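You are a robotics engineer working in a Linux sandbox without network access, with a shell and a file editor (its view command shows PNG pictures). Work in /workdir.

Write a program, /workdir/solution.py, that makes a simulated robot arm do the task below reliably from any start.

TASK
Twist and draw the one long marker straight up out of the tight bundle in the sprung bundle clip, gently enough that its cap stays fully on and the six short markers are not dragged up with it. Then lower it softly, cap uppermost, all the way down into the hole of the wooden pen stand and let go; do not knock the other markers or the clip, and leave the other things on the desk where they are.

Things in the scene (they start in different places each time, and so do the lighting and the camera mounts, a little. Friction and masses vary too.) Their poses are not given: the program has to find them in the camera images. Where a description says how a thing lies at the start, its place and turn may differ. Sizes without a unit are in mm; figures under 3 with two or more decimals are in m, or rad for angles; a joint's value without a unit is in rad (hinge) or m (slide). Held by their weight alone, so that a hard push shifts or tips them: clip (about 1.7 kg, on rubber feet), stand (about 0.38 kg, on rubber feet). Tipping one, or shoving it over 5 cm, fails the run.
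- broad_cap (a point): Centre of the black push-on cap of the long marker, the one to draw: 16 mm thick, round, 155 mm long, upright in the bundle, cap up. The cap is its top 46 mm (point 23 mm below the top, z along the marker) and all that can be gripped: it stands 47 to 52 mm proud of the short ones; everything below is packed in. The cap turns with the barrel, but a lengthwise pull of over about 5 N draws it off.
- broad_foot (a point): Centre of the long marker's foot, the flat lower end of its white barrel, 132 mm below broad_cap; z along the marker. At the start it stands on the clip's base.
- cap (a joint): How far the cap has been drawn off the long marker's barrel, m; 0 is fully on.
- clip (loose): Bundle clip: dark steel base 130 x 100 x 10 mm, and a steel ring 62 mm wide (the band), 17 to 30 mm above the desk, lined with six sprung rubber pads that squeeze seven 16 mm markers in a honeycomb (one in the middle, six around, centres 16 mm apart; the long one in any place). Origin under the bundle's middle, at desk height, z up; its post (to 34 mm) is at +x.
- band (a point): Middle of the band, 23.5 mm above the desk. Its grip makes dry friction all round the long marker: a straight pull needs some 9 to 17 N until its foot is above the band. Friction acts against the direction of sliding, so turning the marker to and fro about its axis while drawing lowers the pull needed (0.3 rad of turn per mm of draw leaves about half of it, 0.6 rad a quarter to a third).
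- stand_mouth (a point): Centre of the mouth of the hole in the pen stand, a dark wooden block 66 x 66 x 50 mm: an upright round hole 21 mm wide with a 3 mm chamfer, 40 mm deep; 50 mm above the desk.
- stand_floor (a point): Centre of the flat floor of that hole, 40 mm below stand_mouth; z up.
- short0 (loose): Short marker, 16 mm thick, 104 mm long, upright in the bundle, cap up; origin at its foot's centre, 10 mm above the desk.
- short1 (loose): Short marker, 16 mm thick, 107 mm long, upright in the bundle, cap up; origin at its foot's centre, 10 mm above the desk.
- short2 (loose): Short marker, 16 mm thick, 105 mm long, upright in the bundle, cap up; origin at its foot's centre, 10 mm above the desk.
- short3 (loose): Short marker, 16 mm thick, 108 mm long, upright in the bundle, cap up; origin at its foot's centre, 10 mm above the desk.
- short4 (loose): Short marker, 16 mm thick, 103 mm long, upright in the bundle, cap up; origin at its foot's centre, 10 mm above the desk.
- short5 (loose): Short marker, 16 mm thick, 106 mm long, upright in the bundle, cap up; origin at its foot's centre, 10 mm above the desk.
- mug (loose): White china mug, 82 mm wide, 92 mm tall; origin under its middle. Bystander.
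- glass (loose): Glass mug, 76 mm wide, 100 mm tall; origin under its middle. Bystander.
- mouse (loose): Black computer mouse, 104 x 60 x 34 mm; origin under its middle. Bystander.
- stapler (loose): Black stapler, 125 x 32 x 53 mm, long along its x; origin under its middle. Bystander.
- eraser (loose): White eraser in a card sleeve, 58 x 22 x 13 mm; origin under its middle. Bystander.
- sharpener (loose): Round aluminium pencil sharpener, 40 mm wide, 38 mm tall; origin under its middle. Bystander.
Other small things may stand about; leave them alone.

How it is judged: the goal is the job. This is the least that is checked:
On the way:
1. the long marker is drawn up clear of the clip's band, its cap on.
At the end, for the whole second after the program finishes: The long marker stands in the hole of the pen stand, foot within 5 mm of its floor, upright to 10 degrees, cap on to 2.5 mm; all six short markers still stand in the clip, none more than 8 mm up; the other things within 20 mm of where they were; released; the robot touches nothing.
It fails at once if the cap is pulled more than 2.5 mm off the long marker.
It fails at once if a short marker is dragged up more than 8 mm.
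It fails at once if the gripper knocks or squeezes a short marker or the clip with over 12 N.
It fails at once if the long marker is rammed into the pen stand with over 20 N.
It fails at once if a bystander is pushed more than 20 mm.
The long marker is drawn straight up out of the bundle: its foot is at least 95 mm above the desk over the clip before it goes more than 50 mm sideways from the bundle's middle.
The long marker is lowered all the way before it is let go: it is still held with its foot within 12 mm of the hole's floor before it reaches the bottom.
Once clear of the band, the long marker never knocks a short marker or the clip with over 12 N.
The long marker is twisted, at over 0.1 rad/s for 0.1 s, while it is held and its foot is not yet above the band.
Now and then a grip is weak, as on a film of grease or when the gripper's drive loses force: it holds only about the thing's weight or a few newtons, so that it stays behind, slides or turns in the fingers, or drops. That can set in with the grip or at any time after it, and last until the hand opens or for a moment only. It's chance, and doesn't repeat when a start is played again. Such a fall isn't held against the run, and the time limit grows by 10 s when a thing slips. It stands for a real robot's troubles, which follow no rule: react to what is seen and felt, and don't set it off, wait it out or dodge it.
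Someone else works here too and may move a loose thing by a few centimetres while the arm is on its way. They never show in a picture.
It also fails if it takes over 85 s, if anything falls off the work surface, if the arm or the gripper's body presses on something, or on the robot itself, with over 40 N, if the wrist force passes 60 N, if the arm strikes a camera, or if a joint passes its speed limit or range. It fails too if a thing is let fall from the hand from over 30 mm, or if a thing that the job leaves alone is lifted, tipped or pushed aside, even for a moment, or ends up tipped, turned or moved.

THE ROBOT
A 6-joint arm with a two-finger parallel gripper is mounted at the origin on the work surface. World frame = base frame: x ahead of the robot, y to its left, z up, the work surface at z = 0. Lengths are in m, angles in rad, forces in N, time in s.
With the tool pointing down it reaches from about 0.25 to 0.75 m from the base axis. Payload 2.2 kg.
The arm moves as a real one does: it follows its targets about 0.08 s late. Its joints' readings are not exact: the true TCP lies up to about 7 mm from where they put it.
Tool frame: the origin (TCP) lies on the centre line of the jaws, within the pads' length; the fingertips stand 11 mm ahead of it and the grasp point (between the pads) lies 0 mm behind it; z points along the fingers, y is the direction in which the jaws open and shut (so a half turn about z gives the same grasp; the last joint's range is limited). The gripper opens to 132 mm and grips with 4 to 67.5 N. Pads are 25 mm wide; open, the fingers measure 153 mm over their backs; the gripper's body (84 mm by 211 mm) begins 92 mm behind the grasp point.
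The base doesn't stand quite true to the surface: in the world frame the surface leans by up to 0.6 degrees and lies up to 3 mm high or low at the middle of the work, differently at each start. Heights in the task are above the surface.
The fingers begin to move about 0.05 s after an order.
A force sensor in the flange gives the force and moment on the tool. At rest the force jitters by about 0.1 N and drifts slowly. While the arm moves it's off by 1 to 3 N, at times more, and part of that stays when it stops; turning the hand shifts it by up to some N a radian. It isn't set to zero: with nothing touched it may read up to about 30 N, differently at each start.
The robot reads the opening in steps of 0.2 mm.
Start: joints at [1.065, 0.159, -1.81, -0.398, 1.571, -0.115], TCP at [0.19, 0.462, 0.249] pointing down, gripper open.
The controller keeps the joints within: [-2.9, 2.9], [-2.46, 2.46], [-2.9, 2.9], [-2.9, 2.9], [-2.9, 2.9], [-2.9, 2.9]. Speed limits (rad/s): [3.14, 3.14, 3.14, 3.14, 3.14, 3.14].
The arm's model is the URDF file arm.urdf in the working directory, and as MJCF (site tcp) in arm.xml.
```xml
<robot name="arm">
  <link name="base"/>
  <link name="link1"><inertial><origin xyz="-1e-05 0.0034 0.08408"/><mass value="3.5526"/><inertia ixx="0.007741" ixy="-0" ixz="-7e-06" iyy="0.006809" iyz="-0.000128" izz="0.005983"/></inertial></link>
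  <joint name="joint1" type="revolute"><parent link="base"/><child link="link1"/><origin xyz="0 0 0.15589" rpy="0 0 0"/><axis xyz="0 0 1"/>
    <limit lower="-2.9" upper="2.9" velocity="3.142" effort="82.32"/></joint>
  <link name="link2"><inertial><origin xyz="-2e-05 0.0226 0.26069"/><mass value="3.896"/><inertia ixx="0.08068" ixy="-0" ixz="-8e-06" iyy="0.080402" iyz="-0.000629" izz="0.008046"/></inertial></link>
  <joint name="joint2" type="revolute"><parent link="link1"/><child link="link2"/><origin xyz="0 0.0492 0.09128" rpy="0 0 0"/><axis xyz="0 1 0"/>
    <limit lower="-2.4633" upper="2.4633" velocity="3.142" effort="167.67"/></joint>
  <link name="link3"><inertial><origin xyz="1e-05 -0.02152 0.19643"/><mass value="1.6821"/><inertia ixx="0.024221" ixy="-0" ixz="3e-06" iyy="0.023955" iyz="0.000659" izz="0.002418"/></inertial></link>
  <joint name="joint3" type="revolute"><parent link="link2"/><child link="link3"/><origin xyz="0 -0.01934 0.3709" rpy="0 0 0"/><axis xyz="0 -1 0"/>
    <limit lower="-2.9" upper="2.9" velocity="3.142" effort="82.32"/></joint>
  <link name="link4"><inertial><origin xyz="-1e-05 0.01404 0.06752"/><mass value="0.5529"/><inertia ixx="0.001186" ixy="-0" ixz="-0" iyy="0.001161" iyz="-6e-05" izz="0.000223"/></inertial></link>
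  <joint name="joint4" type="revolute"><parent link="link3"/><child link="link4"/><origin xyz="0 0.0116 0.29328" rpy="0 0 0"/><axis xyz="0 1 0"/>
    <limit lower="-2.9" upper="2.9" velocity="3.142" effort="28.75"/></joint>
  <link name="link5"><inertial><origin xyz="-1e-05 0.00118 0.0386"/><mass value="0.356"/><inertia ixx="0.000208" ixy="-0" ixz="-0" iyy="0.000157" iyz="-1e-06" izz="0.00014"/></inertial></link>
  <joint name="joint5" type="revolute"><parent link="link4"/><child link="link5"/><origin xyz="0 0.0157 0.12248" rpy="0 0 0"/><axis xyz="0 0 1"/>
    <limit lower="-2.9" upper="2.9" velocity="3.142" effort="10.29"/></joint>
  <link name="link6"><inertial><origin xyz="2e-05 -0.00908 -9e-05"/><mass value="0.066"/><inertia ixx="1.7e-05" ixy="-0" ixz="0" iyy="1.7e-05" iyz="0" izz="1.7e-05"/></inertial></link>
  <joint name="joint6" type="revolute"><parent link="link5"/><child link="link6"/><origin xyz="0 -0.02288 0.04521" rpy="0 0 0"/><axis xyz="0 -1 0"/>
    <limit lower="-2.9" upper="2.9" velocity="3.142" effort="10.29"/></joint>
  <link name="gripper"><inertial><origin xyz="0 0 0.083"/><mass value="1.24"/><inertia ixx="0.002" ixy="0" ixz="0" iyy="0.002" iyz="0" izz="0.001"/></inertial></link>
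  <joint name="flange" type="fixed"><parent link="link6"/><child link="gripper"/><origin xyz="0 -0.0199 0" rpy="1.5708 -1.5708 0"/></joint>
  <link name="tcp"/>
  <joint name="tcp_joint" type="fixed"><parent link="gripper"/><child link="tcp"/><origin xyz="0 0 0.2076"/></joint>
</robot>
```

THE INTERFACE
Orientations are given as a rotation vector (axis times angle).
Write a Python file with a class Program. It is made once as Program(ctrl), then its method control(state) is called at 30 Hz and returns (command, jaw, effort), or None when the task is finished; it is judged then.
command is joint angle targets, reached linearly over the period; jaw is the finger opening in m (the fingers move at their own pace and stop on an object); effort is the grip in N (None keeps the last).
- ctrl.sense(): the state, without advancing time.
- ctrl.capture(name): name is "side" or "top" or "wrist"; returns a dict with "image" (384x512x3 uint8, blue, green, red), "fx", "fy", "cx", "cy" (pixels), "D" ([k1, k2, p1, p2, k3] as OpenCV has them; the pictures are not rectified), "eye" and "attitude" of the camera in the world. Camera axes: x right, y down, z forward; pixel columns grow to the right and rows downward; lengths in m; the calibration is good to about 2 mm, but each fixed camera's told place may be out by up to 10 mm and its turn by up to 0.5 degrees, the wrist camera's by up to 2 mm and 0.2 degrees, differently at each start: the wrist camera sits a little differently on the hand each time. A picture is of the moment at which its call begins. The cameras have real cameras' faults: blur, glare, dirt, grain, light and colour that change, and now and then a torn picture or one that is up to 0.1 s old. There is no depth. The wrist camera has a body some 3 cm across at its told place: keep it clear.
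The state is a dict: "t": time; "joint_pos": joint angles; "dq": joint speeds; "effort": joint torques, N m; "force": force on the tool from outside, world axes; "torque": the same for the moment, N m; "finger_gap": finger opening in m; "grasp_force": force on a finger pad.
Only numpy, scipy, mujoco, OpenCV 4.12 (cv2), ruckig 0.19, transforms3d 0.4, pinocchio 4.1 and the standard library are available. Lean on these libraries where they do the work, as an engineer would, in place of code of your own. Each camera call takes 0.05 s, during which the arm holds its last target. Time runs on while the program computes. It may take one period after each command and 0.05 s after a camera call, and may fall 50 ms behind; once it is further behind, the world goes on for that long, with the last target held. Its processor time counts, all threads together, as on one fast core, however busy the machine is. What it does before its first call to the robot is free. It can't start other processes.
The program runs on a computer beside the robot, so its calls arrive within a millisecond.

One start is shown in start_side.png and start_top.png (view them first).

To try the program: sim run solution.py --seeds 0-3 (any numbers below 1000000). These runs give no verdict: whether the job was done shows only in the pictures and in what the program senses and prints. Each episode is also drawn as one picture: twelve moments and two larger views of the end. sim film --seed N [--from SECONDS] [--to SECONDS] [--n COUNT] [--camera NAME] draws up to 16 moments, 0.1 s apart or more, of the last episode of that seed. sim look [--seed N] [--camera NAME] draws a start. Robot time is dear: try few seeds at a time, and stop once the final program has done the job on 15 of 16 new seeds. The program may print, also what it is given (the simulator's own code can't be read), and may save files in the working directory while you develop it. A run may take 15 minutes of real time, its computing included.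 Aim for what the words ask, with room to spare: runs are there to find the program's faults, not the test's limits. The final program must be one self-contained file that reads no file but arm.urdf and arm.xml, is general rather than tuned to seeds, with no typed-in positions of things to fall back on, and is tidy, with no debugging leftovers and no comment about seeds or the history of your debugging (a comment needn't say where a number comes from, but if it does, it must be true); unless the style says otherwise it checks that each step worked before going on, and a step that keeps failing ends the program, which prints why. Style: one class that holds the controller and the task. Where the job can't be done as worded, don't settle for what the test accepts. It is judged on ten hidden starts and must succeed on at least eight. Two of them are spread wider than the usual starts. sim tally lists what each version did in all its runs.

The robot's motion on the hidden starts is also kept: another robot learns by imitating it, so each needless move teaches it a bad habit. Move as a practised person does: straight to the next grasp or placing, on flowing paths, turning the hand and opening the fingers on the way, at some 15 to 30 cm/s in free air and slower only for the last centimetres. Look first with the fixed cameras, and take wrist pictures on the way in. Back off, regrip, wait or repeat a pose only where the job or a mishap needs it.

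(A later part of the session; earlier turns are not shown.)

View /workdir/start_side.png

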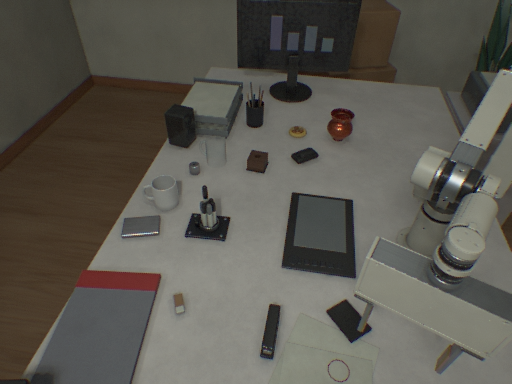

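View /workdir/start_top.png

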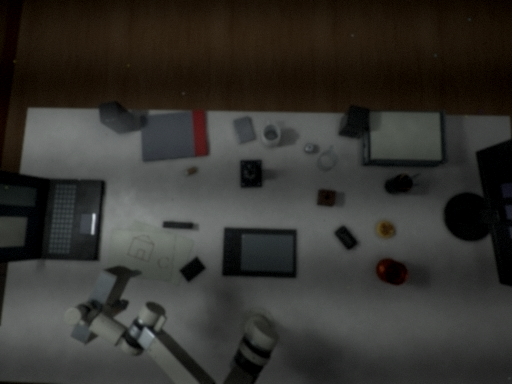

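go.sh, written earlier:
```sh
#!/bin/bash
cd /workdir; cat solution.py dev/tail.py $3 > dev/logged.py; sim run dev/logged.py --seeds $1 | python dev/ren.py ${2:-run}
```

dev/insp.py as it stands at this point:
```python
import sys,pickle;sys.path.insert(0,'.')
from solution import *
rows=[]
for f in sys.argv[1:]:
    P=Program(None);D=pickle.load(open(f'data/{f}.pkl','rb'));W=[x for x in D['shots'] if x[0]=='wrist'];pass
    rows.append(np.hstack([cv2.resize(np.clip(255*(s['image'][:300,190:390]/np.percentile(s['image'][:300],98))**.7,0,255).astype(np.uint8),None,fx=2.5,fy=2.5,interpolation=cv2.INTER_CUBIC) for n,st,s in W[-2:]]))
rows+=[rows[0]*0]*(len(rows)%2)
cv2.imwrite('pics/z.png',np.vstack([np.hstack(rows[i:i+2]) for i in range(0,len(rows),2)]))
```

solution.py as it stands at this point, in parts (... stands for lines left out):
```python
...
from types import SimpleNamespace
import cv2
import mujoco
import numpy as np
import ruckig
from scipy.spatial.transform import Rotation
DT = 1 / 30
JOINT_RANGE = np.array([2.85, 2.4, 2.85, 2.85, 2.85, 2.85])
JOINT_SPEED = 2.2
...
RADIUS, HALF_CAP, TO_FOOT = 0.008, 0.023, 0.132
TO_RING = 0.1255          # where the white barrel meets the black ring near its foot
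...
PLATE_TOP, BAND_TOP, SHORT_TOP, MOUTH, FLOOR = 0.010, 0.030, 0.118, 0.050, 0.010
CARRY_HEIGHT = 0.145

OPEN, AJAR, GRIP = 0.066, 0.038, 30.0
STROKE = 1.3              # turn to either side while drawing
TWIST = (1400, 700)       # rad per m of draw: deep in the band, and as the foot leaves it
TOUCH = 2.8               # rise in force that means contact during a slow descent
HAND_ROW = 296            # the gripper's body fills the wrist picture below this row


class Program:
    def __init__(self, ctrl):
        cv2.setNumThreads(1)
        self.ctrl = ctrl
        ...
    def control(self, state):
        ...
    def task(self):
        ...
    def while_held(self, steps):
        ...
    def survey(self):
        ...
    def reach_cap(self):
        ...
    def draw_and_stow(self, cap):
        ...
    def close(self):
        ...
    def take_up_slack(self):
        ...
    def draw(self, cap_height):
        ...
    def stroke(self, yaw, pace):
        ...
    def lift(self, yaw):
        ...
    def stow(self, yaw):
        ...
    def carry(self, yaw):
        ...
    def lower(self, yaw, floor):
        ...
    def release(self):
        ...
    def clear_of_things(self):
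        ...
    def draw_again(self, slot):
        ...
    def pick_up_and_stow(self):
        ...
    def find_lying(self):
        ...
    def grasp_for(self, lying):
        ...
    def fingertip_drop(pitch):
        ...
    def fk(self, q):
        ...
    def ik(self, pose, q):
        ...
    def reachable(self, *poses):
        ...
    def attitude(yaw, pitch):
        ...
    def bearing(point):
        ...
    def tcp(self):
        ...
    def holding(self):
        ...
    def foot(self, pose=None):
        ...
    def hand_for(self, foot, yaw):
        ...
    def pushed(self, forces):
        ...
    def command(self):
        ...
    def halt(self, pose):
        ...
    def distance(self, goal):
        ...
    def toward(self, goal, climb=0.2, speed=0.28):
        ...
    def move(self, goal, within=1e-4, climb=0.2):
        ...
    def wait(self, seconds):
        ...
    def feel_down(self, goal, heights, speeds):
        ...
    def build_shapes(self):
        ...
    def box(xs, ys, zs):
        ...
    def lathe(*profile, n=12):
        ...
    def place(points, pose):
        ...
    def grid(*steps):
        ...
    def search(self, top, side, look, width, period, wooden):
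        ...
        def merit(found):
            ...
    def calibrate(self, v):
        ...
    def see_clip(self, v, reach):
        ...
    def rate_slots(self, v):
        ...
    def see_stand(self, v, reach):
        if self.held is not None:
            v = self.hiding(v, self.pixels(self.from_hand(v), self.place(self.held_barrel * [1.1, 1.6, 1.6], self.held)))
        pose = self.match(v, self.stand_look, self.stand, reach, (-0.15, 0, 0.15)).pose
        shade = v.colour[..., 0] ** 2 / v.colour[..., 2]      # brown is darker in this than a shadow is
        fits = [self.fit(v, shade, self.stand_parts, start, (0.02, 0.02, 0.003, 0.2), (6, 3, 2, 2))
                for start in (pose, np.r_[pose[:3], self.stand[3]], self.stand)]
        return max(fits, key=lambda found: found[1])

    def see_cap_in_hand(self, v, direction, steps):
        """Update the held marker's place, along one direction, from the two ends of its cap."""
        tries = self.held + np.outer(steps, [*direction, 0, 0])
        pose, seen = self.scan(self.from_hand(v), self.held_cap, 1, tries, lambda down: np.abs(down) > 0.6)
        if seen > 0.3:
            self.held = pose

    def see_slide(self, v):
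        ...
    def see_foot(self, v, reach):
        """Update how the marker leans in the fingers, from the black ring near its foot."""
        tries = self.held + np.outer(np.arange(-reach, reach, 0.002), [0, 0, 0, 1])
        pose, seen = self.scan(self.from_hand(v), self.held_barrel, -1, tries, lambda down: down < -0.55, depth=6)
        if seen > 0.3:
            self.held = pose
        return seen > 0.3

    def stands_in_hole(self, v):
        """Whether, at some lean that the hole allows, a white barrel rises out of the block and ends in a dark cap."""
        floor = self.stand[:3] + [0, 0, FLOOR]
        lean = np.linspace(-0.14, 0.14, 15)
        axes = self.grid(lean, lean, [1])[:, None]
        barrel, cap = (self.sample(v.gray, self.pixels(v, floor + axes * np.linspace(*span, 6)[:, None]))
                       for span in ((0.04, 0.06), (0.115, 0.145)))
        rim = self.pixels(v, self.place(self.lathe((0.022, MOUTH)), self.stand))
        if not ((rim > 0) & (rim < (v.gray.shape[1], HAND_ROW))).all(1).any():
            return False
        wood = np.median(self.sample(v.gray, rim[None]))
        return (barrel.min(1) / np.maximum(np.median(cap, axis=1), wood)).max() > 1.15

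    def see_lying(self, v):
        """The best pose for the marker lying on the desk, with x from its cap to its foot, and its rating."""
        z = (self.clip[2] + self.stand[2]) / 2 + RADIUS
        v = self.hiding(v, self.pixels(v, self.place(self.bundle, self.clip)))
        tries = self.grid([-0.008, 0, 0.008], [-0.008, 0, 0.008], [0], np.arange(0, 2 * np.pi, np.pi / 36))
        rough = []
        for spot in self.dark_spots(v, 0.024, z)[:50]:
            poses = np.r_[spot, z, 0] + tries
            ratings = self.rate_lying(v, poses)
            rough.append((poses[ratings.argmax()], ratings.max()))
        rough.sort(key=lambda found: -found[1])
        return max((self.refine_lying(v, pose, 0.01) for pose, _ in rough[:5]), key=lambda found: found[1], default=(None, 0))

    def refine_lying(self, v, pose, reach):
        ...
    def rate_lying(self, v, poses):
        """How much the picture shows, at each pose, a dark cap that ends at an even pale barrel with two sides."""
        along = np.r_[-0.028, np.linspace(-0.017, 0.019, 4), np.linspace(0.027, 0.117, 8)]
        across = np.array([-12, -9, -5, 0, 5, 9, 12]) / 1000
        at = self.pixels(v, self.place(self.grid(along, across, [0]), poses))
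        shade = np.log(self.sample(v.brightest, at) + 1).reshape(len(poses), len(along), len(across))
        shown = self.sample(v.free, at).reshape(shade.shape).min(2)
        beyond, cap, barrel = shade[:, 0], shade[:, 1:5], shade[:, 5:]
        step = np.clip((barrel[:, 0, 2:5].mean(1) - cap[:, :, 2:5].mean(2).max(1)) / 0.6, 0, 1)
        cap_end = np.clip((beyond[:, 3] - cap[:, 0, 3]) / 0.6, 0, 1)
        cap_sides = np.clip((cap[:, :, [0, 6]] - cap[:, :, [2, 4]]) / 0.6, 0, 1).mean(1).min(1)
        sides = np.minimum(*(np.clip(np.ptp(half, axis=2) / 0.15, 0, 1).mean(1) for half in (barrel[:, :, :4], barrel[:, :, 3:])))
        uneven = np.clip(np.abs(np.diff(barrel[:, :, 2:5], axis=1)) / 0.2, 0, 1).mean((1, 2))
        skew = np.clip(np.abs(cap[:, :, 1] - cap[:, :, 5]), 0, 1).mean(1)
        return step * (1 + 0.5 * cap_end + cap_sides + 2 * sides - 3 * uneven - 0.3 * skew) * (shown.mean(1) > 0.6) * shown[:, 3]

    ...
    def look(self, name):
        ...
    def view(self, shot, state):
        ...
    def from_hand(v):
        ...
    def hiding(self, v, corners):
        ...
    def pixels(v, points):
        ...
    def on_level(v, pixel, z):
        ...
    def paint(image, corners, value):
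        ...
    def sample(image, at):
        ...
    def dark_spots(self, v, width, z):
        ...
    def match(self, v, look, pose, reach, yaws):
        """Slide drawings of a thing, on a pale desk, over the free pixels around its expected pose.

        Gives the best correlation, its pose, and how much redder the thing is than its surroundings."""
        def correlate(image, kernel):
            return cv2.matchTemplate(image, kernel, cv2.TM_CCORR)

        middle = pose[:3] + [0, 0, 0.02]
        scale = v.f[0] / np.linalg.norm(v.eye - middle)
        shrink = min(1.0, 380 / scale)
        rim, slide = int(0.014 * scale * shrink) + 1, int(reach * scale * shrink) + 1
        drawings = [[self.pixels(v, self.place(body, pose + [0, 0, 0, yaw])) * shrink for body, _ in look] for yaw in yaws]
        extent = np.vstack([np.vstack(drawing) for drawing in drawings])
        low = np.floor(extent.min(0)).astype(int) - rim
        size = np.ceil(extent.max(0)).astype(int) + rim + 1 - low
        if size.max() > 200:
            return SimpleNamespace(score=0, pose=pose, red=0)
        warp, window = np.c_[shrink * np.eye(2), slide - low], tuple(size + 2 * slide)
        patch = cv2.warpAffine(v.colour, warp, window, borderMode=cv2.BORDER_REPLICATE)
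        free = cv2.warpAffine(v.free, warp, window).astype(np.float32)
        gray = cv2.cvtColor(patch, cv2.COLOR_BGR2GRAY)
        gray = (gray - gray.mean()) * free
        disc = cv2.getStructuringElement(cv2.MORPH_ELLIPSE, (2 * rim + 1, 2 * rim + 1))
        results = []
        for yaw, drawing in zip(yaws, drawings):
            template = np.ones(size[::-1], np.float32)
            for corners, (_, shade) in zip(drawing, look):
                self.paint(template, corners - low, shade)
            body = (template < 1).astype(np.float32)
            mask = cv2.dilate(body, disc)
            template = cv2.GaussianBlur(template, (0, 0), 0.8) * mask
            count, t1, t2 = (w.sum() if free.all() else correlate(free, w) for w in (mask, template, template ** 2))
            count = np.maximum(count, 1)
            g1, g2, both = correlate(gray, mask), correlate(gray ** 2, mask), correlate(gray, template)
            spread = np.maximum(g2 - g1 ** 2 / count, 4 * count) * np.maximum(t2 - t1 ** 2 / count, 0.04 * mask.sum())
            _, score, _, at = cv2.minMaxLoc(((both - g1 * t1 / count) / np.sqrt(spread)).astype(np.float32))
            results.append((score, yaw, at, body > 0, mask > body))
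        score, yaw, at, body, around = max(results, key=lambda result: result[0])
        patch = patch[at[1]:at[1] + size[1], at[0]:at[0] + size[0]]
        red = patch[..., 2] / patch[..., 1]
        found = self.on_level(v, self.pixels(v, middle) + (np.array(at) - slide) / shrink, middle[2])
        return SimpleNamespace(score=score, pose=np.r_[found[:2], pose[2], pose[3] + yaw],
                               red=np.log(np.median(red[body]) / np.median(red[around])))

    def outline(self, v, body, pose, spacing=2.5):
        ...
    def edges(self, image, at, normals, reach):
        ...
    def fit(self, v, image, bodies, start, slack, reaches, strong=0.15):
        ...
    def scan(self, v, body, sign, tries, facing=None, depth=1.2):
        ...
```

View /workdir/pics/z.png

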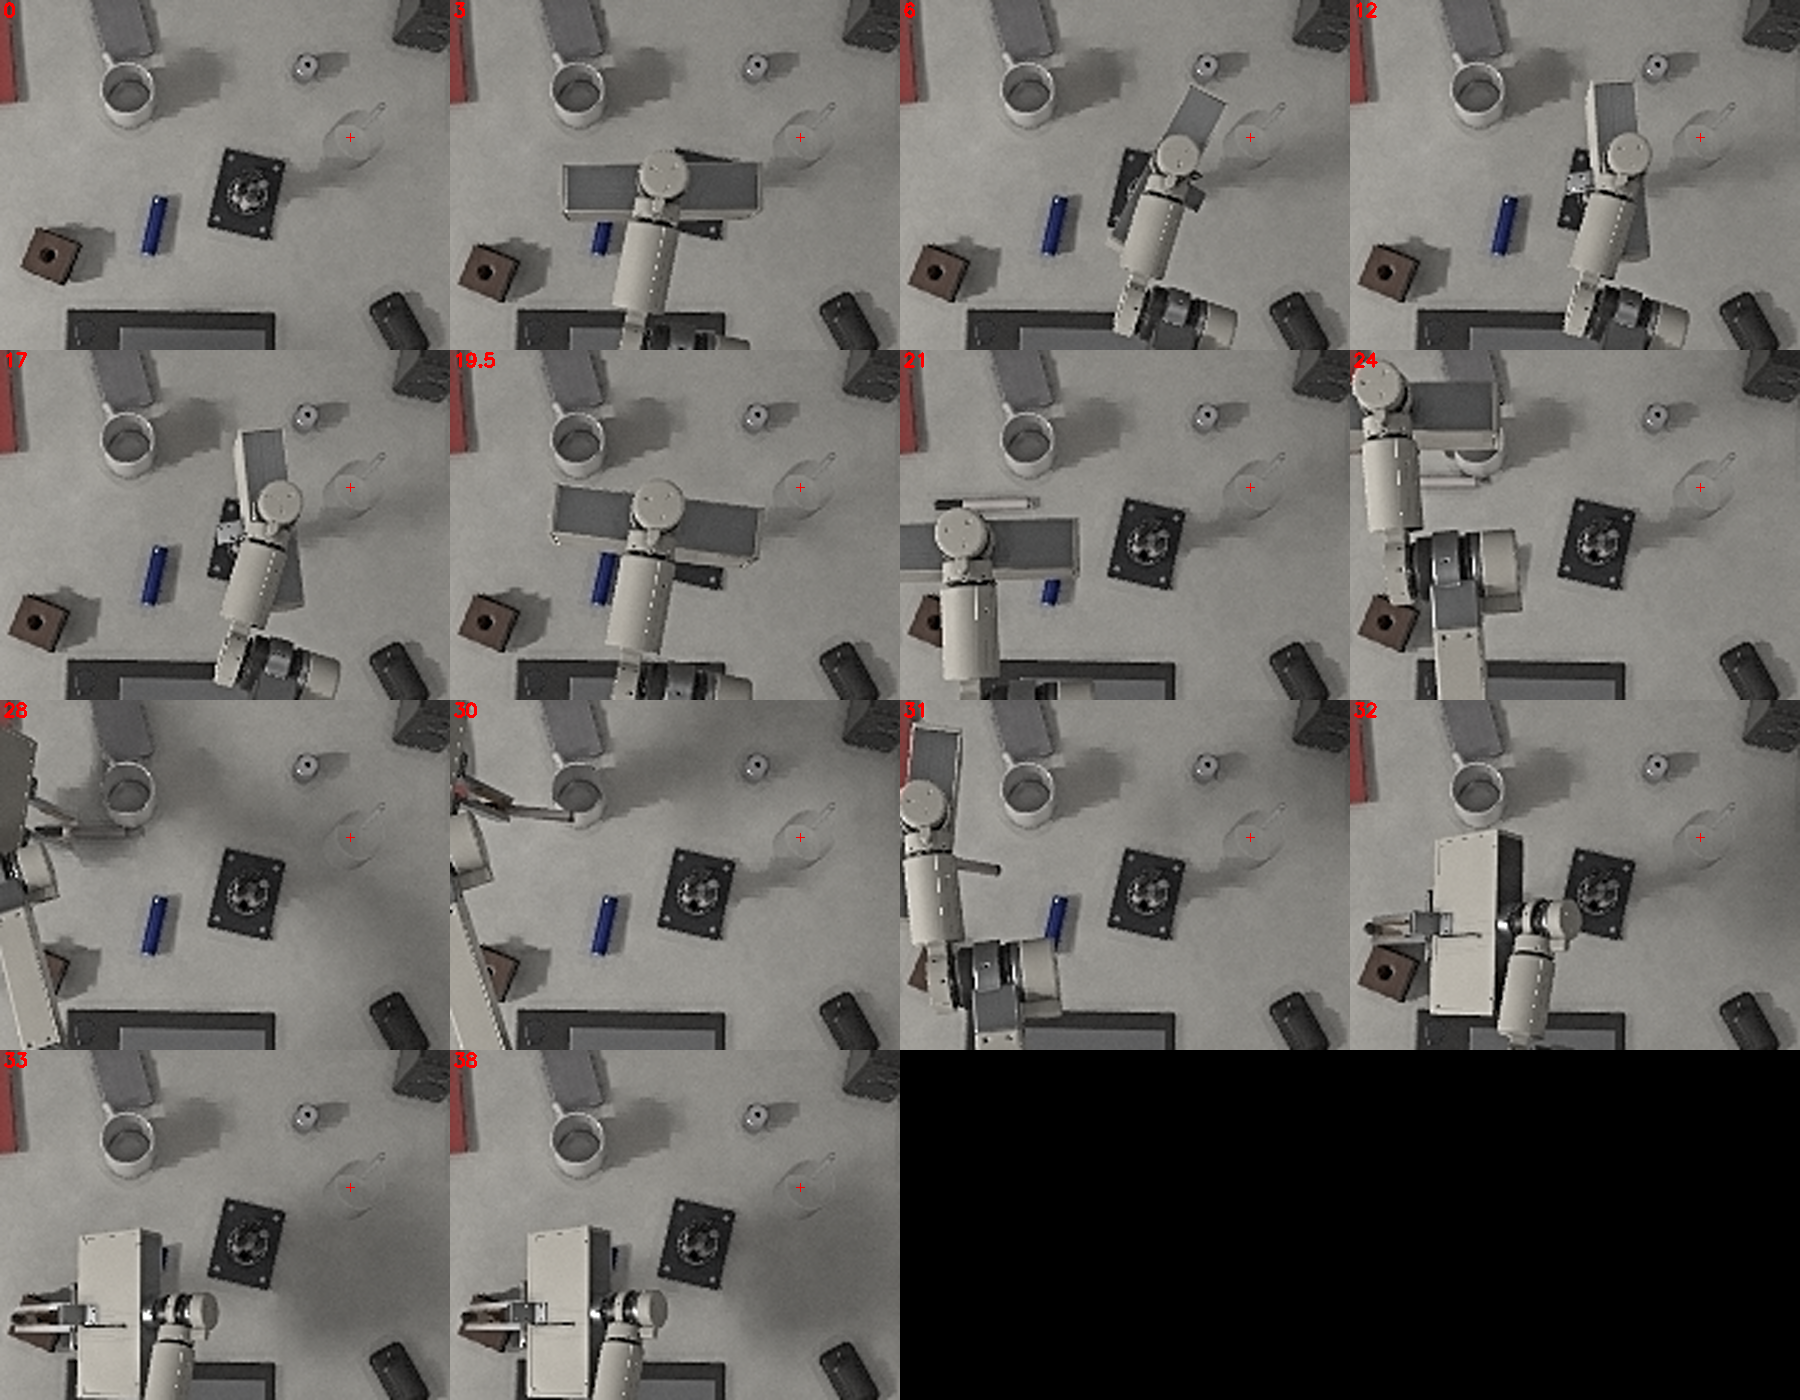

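```bash
cd /workdir && python - <<'E'
import cv2,subprocess,numpy as np
ims=[]
for a,b in ((0,3),(17,19),(19.3,19.6),(21,24),(28,30),(31,32),(33,34),(35,39)):
    o=subprocess.run(f'sim film --seed 28 --from {a} --to {b} --n 2 --camera top',shell=True,capture_output=True,text=True).stdout.split()[-1]
    im=cv2.imread(o)
    for k,t in enumerate((a,b)):
        c=cv2.resize(im[135:335,600*k+190:600*k+415],None,fx=2,fy=2,interpolation=cv2.INTER_CUBIC);cv2.putText(c,str(t),(3,16),0,.6,(0,0,255),2);ims.append(c)
cv2.imwrite('pics/z.png',np.vstack([np.hstack(ims[i:i+4]) for i in range(0,16,4)]))
E
```

View /workdir/pics/z.png

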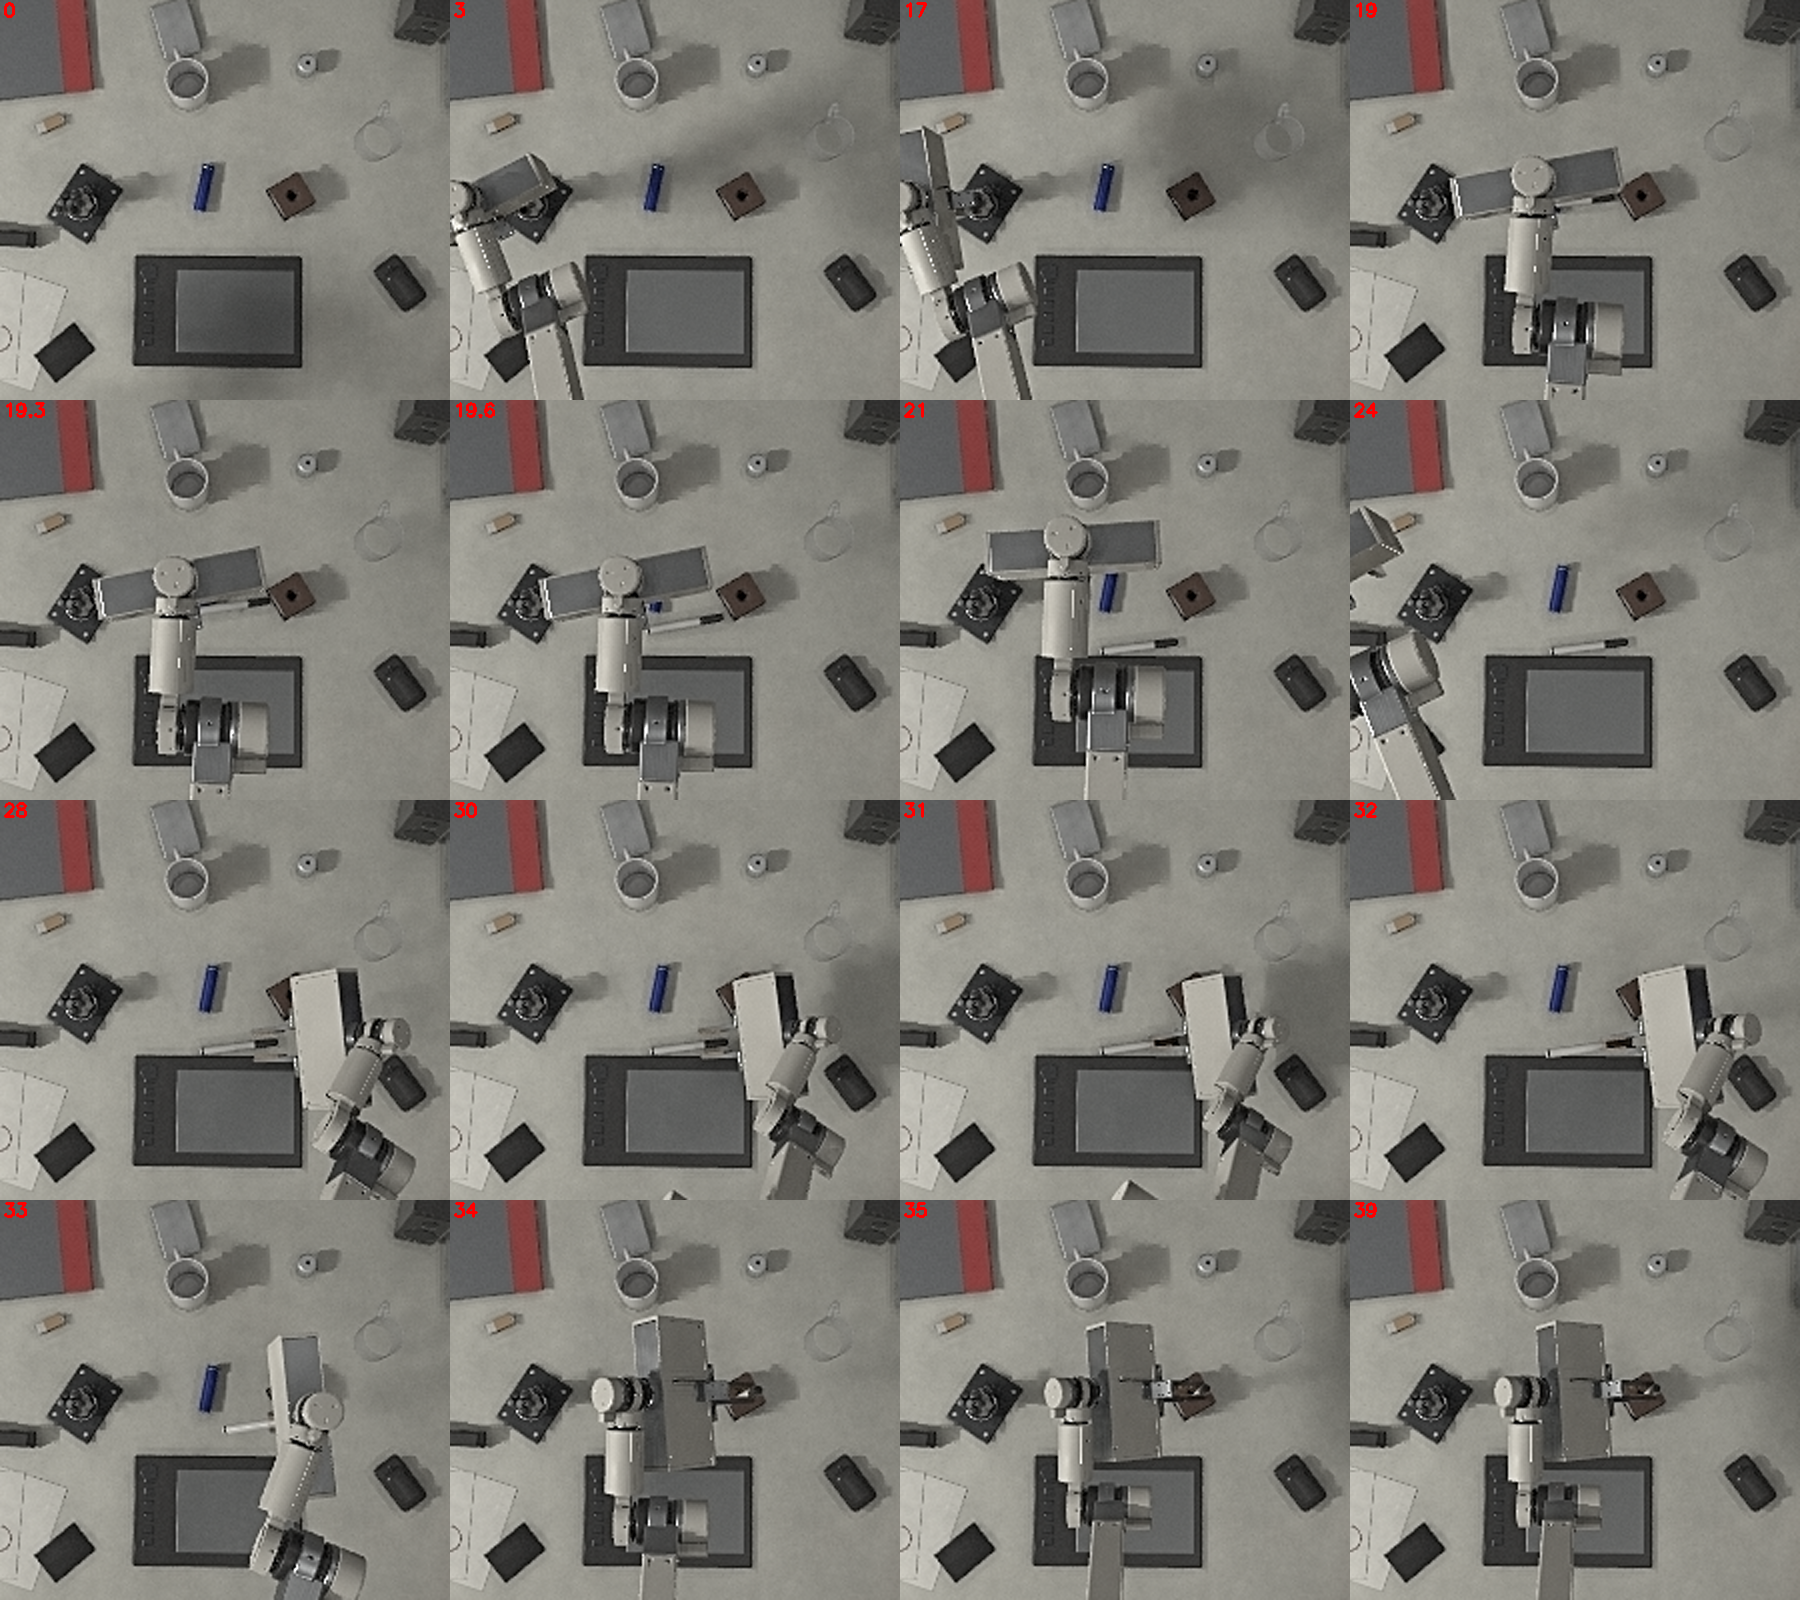

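```bash
cd /workdir && python - <<'E'
s=open('solution.py').read()
def rep(a,b):
    global s
    assert s.count(a)==1,a
    s=s.replace(a,b)
rep('''        tries = self.held + np.outer(steps, [*direction, 0, 0])
        pose, seen = self.scan(self.from_hand(v), self.held_cap, 1, tries, lambda down: np.abs(down) > 0.6)
        if seen > 0.3:
            self.held = pose
''','''        tries = self.held * CENTRED + np.outer(steps, [*direction, 0, 0])
        pose, seen = self.scan(self.from_hand(v), self.held_cap, 1, tries, lambda down: np.abs(down) > 0.6)
        if seen > 0.3:
            self.held[:2] = pose[:2]
''')
rep('''        """Update how the marker leans in the fingers, from the black ring near its foot."""
        tries = self.held + np.outer(np.arange(-reach, reach, 0.002), [0, 0, 0, 1])
        pose, seen = self.scan(self.from_hand(v), self.held_barrel, -1, tries, lambda down: down < -0.55, depth=6)
        if seen > 0.3:
            self.held = pose
        return seen > 0.3
''','''        """Update how the marker leans along the pads and toward either of them, from the black ring near its foot."""
        aside, lean = np.linspace(-0.006, 0.006, 25), np.arange(-reach, reach, 0.002)
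        tries = self.held * CENTRED + self.grid([0], [0], aside, lean)
        pose, seen = self.scan(self.from_hand(v), self.held_barrel, -1, tries, lambda down: down < -0.55, depth=6)
        if seen > 0.4:
            self.held = pose
        return seen > 0.4
''')
rep('''HAND_ROW = 296 ''','''CENTRED = (1, 1, 0, 1)    # takes from a pose in the hand the foot's offset toward either pad
HAND_ROW = 296 ''')
rep("wood = np.median(self.sample(v.gray, rim[None]))","wood = max(np.median(self.sample(v.gray, rim[None])), 1)")
rep('''        return max((self.refine_lying(v, pose, 0.01) for pose, _ in rough[:5]), key=lambda found: found[1], default=(None, 0))
''','''        fine = [self.refine_lying(v, pose, 0.01) for pose, _ in rough[:5]]
        return max(fine, key=lambda found: found[1], default=(None, 0))
''')
rep('''        sides = np.minimum(*(np.clip(np.ptp(half, axis=2) / 0.15, 0, 1).mean(1) for half in (barrel[:, :, :4], barrel[:, :, 3:])))
''','''        halves = barrel[:, :, :4], barrel[:, :, 3:]
        sides = np.minimum(*(np.clip(np.ptp(half, axis=2) / 0.15, 0, 1).mean(1) for half in halves))
''')
rep('''        return step * (1 + 0.5 * cap_end + cap_sides + 2 * sides - 3 * uneven - 0.3 * skew) * (shown.mean(1) > 0.6) * shown[:, 3]
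''','''        in_view = (shown.mean(1) > 0.6) * shown[:, 3]
        return in_view * step * (1 + 0.5 * cap_end + cap_sides + 2 * sides - 3 * uneven - 0.3 * skew)
''')
open('solution.py','w').write(s)
E
awk 'length>120{print FILENAME": "FNR": "length}' solution.py
python - <<'E'
import sys,pickle;sys.path.insert(0,'/workdir');import os;os.chdir('/workdir')
from solution import *
ims=[]
for f in ('run020','run021','run022','run023','run024','f1010','f1017','f1025','f2011','f3016','f3027','f3028'):
    D=pickle.load(open(f'data/{f}.pkl','rb'));W=[x for x in D['shots'] if x[0]=='wrist']
    P=Program(None);P.view(W[0][2],W[0][1]);P.mount=D['mount'];P.stand=D['stand'];last=None
    for w in W[3:]:
        pose=[l for l in D['log'] if l[0]['t']<=w[1]['t']+1e-6][-1][2]
        if abs(w[1]['finger_gap']-.016)>.003 or np.linalg.norm(pose[:2]-P.stand[:2])>.03: continue
        v=P.view(w[2],w[1]);s=pose[4]>.3
        P.held=np.array([-.023*np.cos(pose[4])*s,-.023*np.sin(pose[4])*s,0,pose[4]]);P.see_slide(v)
        if .054<P.foot(pose)[2]-P.stand[2]<.068: ok=P.see_foot(v,.04) or P.see_foot(v,.2);last=w,v,P.held.copy(),ok
    w,v,held,ok=last;h=P.from_hand(v);c=P.pixels(h,P.place(np.array([[TO_RING,0,0]]),held))[0].astype(int)-[25,25]
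    im=cv2.resize(w[2]['image'][c[1]:c[1]+60,c[0]:c[0]+50],None,fx=6,fy=6,interpolation=cv2.INTER_CUBIC)
    for p in P.pixels(h,P.place(P.outline(h,P.held_barrel,held)[0],held)): cv2.circle(im,tuple(((p+.5-c)*6).astype(int)),1,(0,0,255),-1)
    cv2.putText(im,'%s %s %.1f'%(f,ok,held[2]*1e3),(3,16),0,.6,(0,255,0),2);ims.append(im)
cv2.imwrite('pics/z.png',np.vstack([np.hstack(ims[i:i+6]) for i in (0,6)]))
E
```

View /workdir/pics/z.png

```text
solution.py: 598: 121
solution.py: 760: 123
Traceback (most recent call last):
  File "<stdin>", line 13, in <module>
TypeError: cannot unpack non-iterable NoneType object
```

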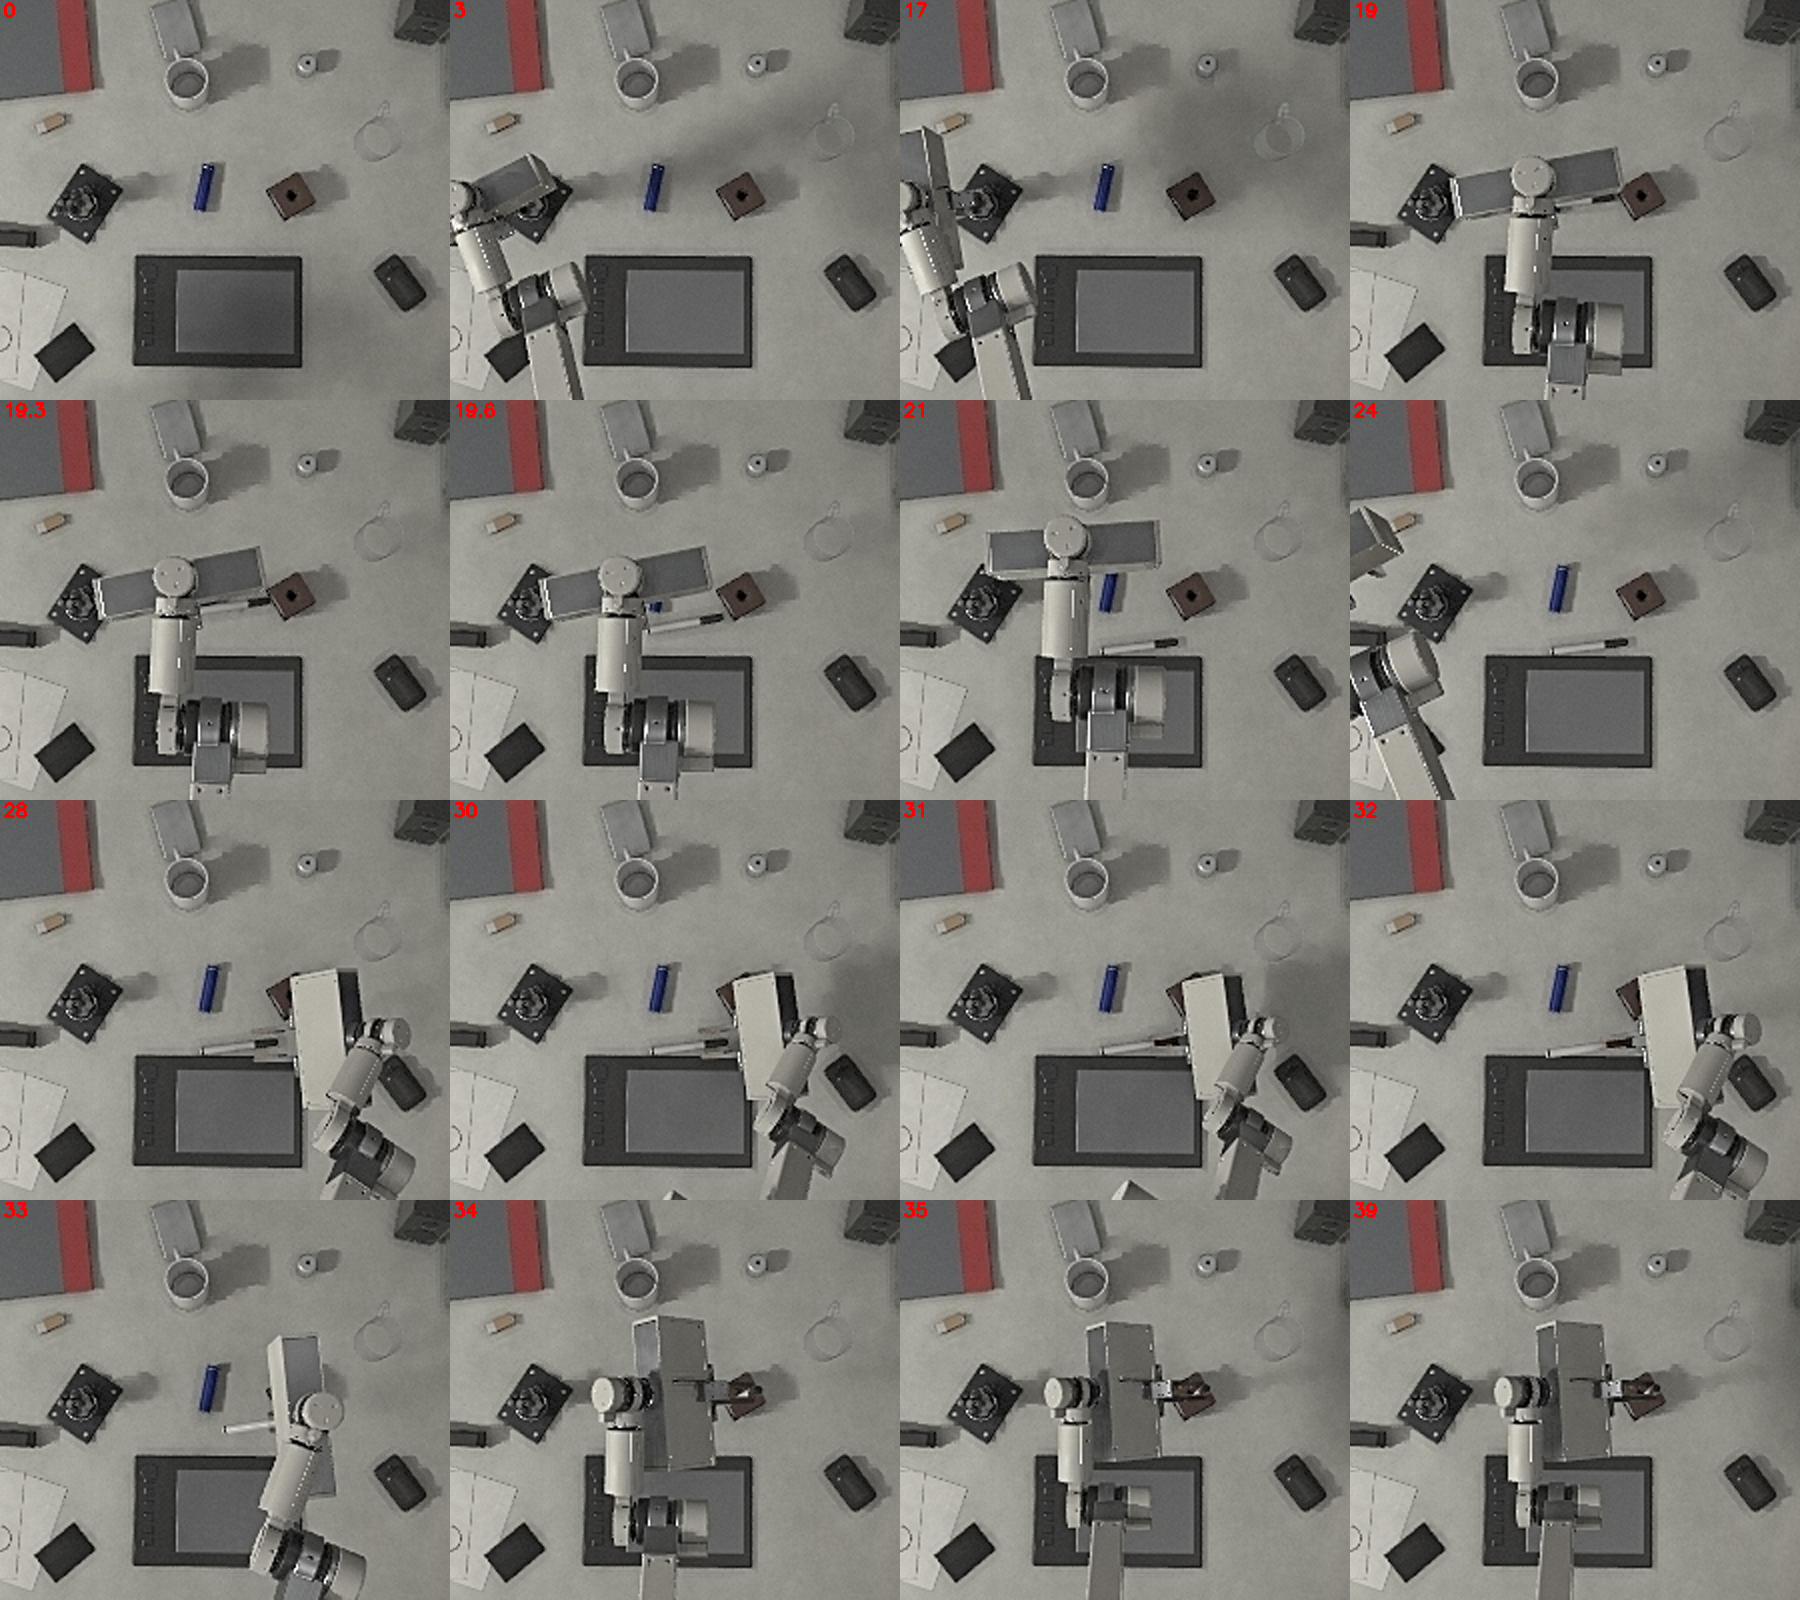

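```bash
cd /workdir && cat > dev/ov2.py <<'E'
import sys,pickle;sys.path.insert(0,'/workdir')
from solution import *
ims=[]
for f in sys.argv[1:]:
    D=pickle.load(open(f'data/{f}.pkl','rb'));W=[x for x in D['shots'] if x[0]=='wrist']
    P=Program(None);P.view(W[0][2],W[0][1]);P.mount=D['mount'];P.stand=D['stand'];last=None
    for w in W[3:]:
        pose=[l for l in D['log'] if l[0]['t']<=w[1]['t']+1e-6][-1][2]
        if abs(w[1]['finger_gap']-.016)>.005 or np.linalg.norm(pose[:2]-P.stand[:2])>.03: continue
        v=P.view(w[2],w[1]);s=pose[4]>.3
        P.held=np.array([-.023*np.cos(pose[4])*s,-.023*np.sin(pose[4])*s,0,pose[4]]);P.see_slide(v)
        if .054<P.foot(pose)[2]-P.stand[2]<.068: ok=P.see_foot(v,.04) or P.see_foot(v,.2);last=w,v,P.held.copy(),ok
    w,v,held,ok=last;h=P.from_hand(v);c=P.pixels(h,P.place(np.array([[TO_RING,0,0]]),held))[0].astype(int)-[25,25];print(f,w[1]['finger_gap'])
    im=cv2.resize(w[2]['image'][c[1]:c[1]+60,c[0]:c[0]+50],None,fx=6,fy=6,interpolation=cv2.INTER_CUBIC)
    for p in P.pixels(h,P.place(P.outline(h,P.held_barrel,held)[0],held)): cv2.circle(im,tuple(((p+.5-c)*6).astype(int)),2,(0,0,255),-1)
    cv2.putText(im,'%s %s %.1f'%(f,ok,held[2]*1e3),(3,16),0,.6,(0,255,0),2);ims.append(im)
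ims+=[ims[0]*0]*(-len(ims)%6)
cv2.imwrite('pics/z.png',np.vstack([np.hstack(ims[i:i+6]) for i in range(0,len(ims),6)]))
E
python dev/ov2.py run020 run021 run022 run023 run024 f1010 f1017 f1025 f2011 f3016 f3027 f3028
```

View /workdir/pics/z.png

```text
run020 0.015309000000000001
run021 0.015309000000000001
run022 0.015309000000000001
run023 0.015309000000000001
run024 0.015309000000000001
f1010 0.015309000000000001
f1017 0.015309000000000001
f1025 0.015309000000000001
f2011 0.015309000000000001
f3016 0.015120000000000001
f3027 0.015309000000000001
f3028 0.012663
```

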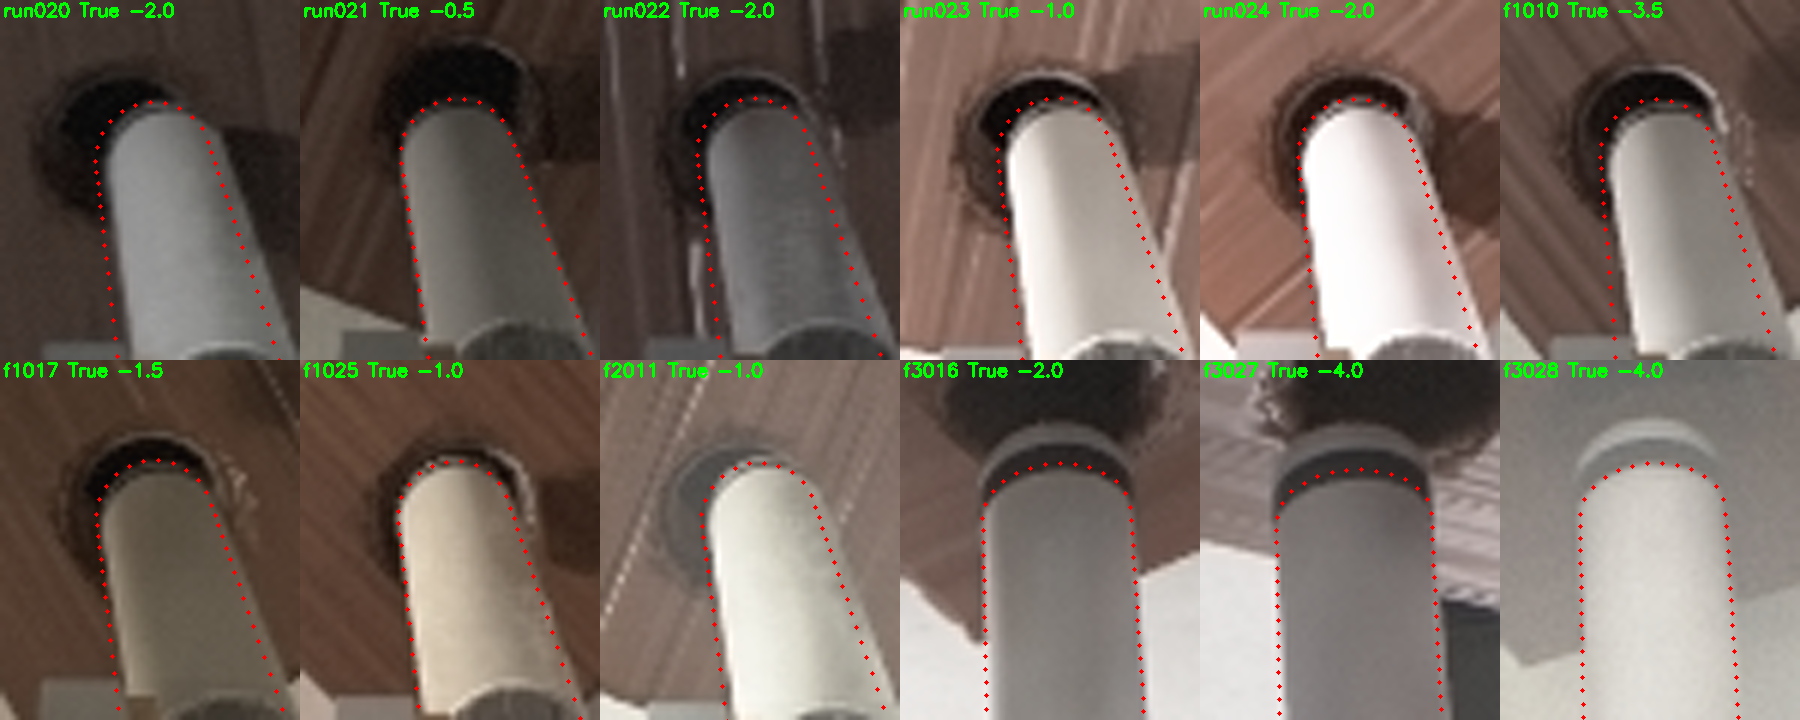

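```bash
cd /workdir && python - <<'E'
s=open('solution.py').read()
def rep(a,b):
    global s
    assert s.count(a)==1,a
    s=s.replace(a,b)
rep('''        """Update how the marker leans along the pads and toward either of them, from the black ring near its foot."""
        aside, lean = np.linspace(-0.006, 0.006, 25), np.arange(-reach, reach, 0.002)
        tries = self.held * CENTRED + self.grid([0], [0], aside, lean)
''','''        """Update how the marker leans in the fingers, from the black ring near its foot.

        A marker held slantwise lies on less of the pads, and may also lean toward either of them."""
        aside = np.linspace(-0.006, 0.006, 25) if self.held[3] > 0.5 else [0]
        tries = self.held * CENTRED + self.grid([0], [0], aside, np.arange(-reach, reach, 0.002))
''')
rep('''        if seen > 0.4:
            self.held = pose
        return seen > 0.4
''','''        if seen > 0.3:
            self.held = pose
        return seen > 0.3
''')
rep('''            v = self.hiding(v, self.pixels(self.from_hand(v), self.place(self.held_barrel * [1.1, 1.6, 1.6], self.held)))
''','''            barrel = self.place(self.held_barrel * [1.1, 1.6, 1.6], self.held)
            v = self.hiding(v, self.pixels(self.from_hand(v), barrel))
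''')
rep('''        drawings = [[self.pixels(v, self.place(body, pose + [0, 0, 0, yaw])) * shrink for body, _ in look] for yaw in yaws]
''','''        drawings = [[self.pixels(v, self.place(body, pose + [0, 0, 0, yaw])) * shrink for body, _ in look]
                    for yaw in yaws]
''')
open('solution.py','w').write(s)
E
dev/go.sh 27,29 f3 dev/f3.py | grep -v '  slide\| clip \| slot\|search\| stand \[\|scan 40'
```

```text
seed 27: ran (34.9 s, 0.68 s of it while the program computed)
  peaks (forces smoothed over 0.04 s; joint_speed as a share of its limit): {'wrist_N': 9.29, 'joint_speed': 0.87}; upsets: ['stand was moved 32 mm at 1.9 s']
  printed:
    5.32 scan 60 [0.0036 0.0004 0.     0.    ] 0.70
    19.73 FAULT
    The marker is not in the fingers.
    21.60 lying [0.479  0.1083 0.011  1.0481] 3.2927263
    21.96 lying [0.4788 0.1056 0.011  1.0669] 3.197859
    21.96 grasp [0.4788 0.1056 0.011  1.0669] [ 0.4899  0.1258  0.0195  1.0669 -0.7   ]
    24.23 grasp [0.4788 0.1056 0.011  1.0669] [ 0.4899  0.1258  0.0195  1.0669 -0.7   ]
    26.92 DOWN [0.4902 0.1259 0.0209] above goal 0.0096
    30.10 scan 1000 [-0.0063 -0.0212  0.      0.8408] 0.87
    30.45 scan 1000 [-0.0063 -0.0212  0.      0.8408] 0.86
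    32.57 DOWN [0.0008 0.0003 0.0126] above goal 0.0117
    The marker stands in the pen stand.
    TAG 3791925
seed 29: ran (34.89 s, 0.68 s of it while the program computed)
  peaks (forces smoothed over 0.04 s; joint_speed as a share of its limit): {'wrist_N': 8.96, 'joint_speed': 0.87}
  printed:
    4.21 scan 60 [0.0033 0.0002 0.     0.    ] 0.69
    18.69 FAULT
    The marker is not in the fingers.
    20.66 lying [ 0.5723 -0.1402  0.0092  1.5572] 3.913411
    21.02 lying [ 0.573  -0.1399  0.0092  1.5693] 3.8745713
    21.02 grasp [ 0.573  -0.1399  0.0092  1.5693] [ 0.5731 -0.1169  0.0177  1.5693 -0.7   ]
    23.59 grasp [ 0.573  -0.1399  0.0092  1.5693] [ 0.5731 -0.1169  0.0177  1.5693 -0.7   ]
    26.18 DOWN [ 0.5732 -0.117   0.0201] above goal 0.0105
    29.89 scan 1000 [-0.0074 -0.022   0.0015  0.8588] 0.85
    30.18 scan 1000 [-0.0077 -0.0224  0.001   0.8668] 0.92
    32.52 DOWN [ 0.0006 -0.0005  0.0113] above goal 0.0104
    The marker stands in the pen stand.
    TAG 4119059
seed 27 drawn, picture: /workdir/pics/film_68_27.png
seed 29 drawn, picture: /workdir/pics/film_68_29.png
2 run
```

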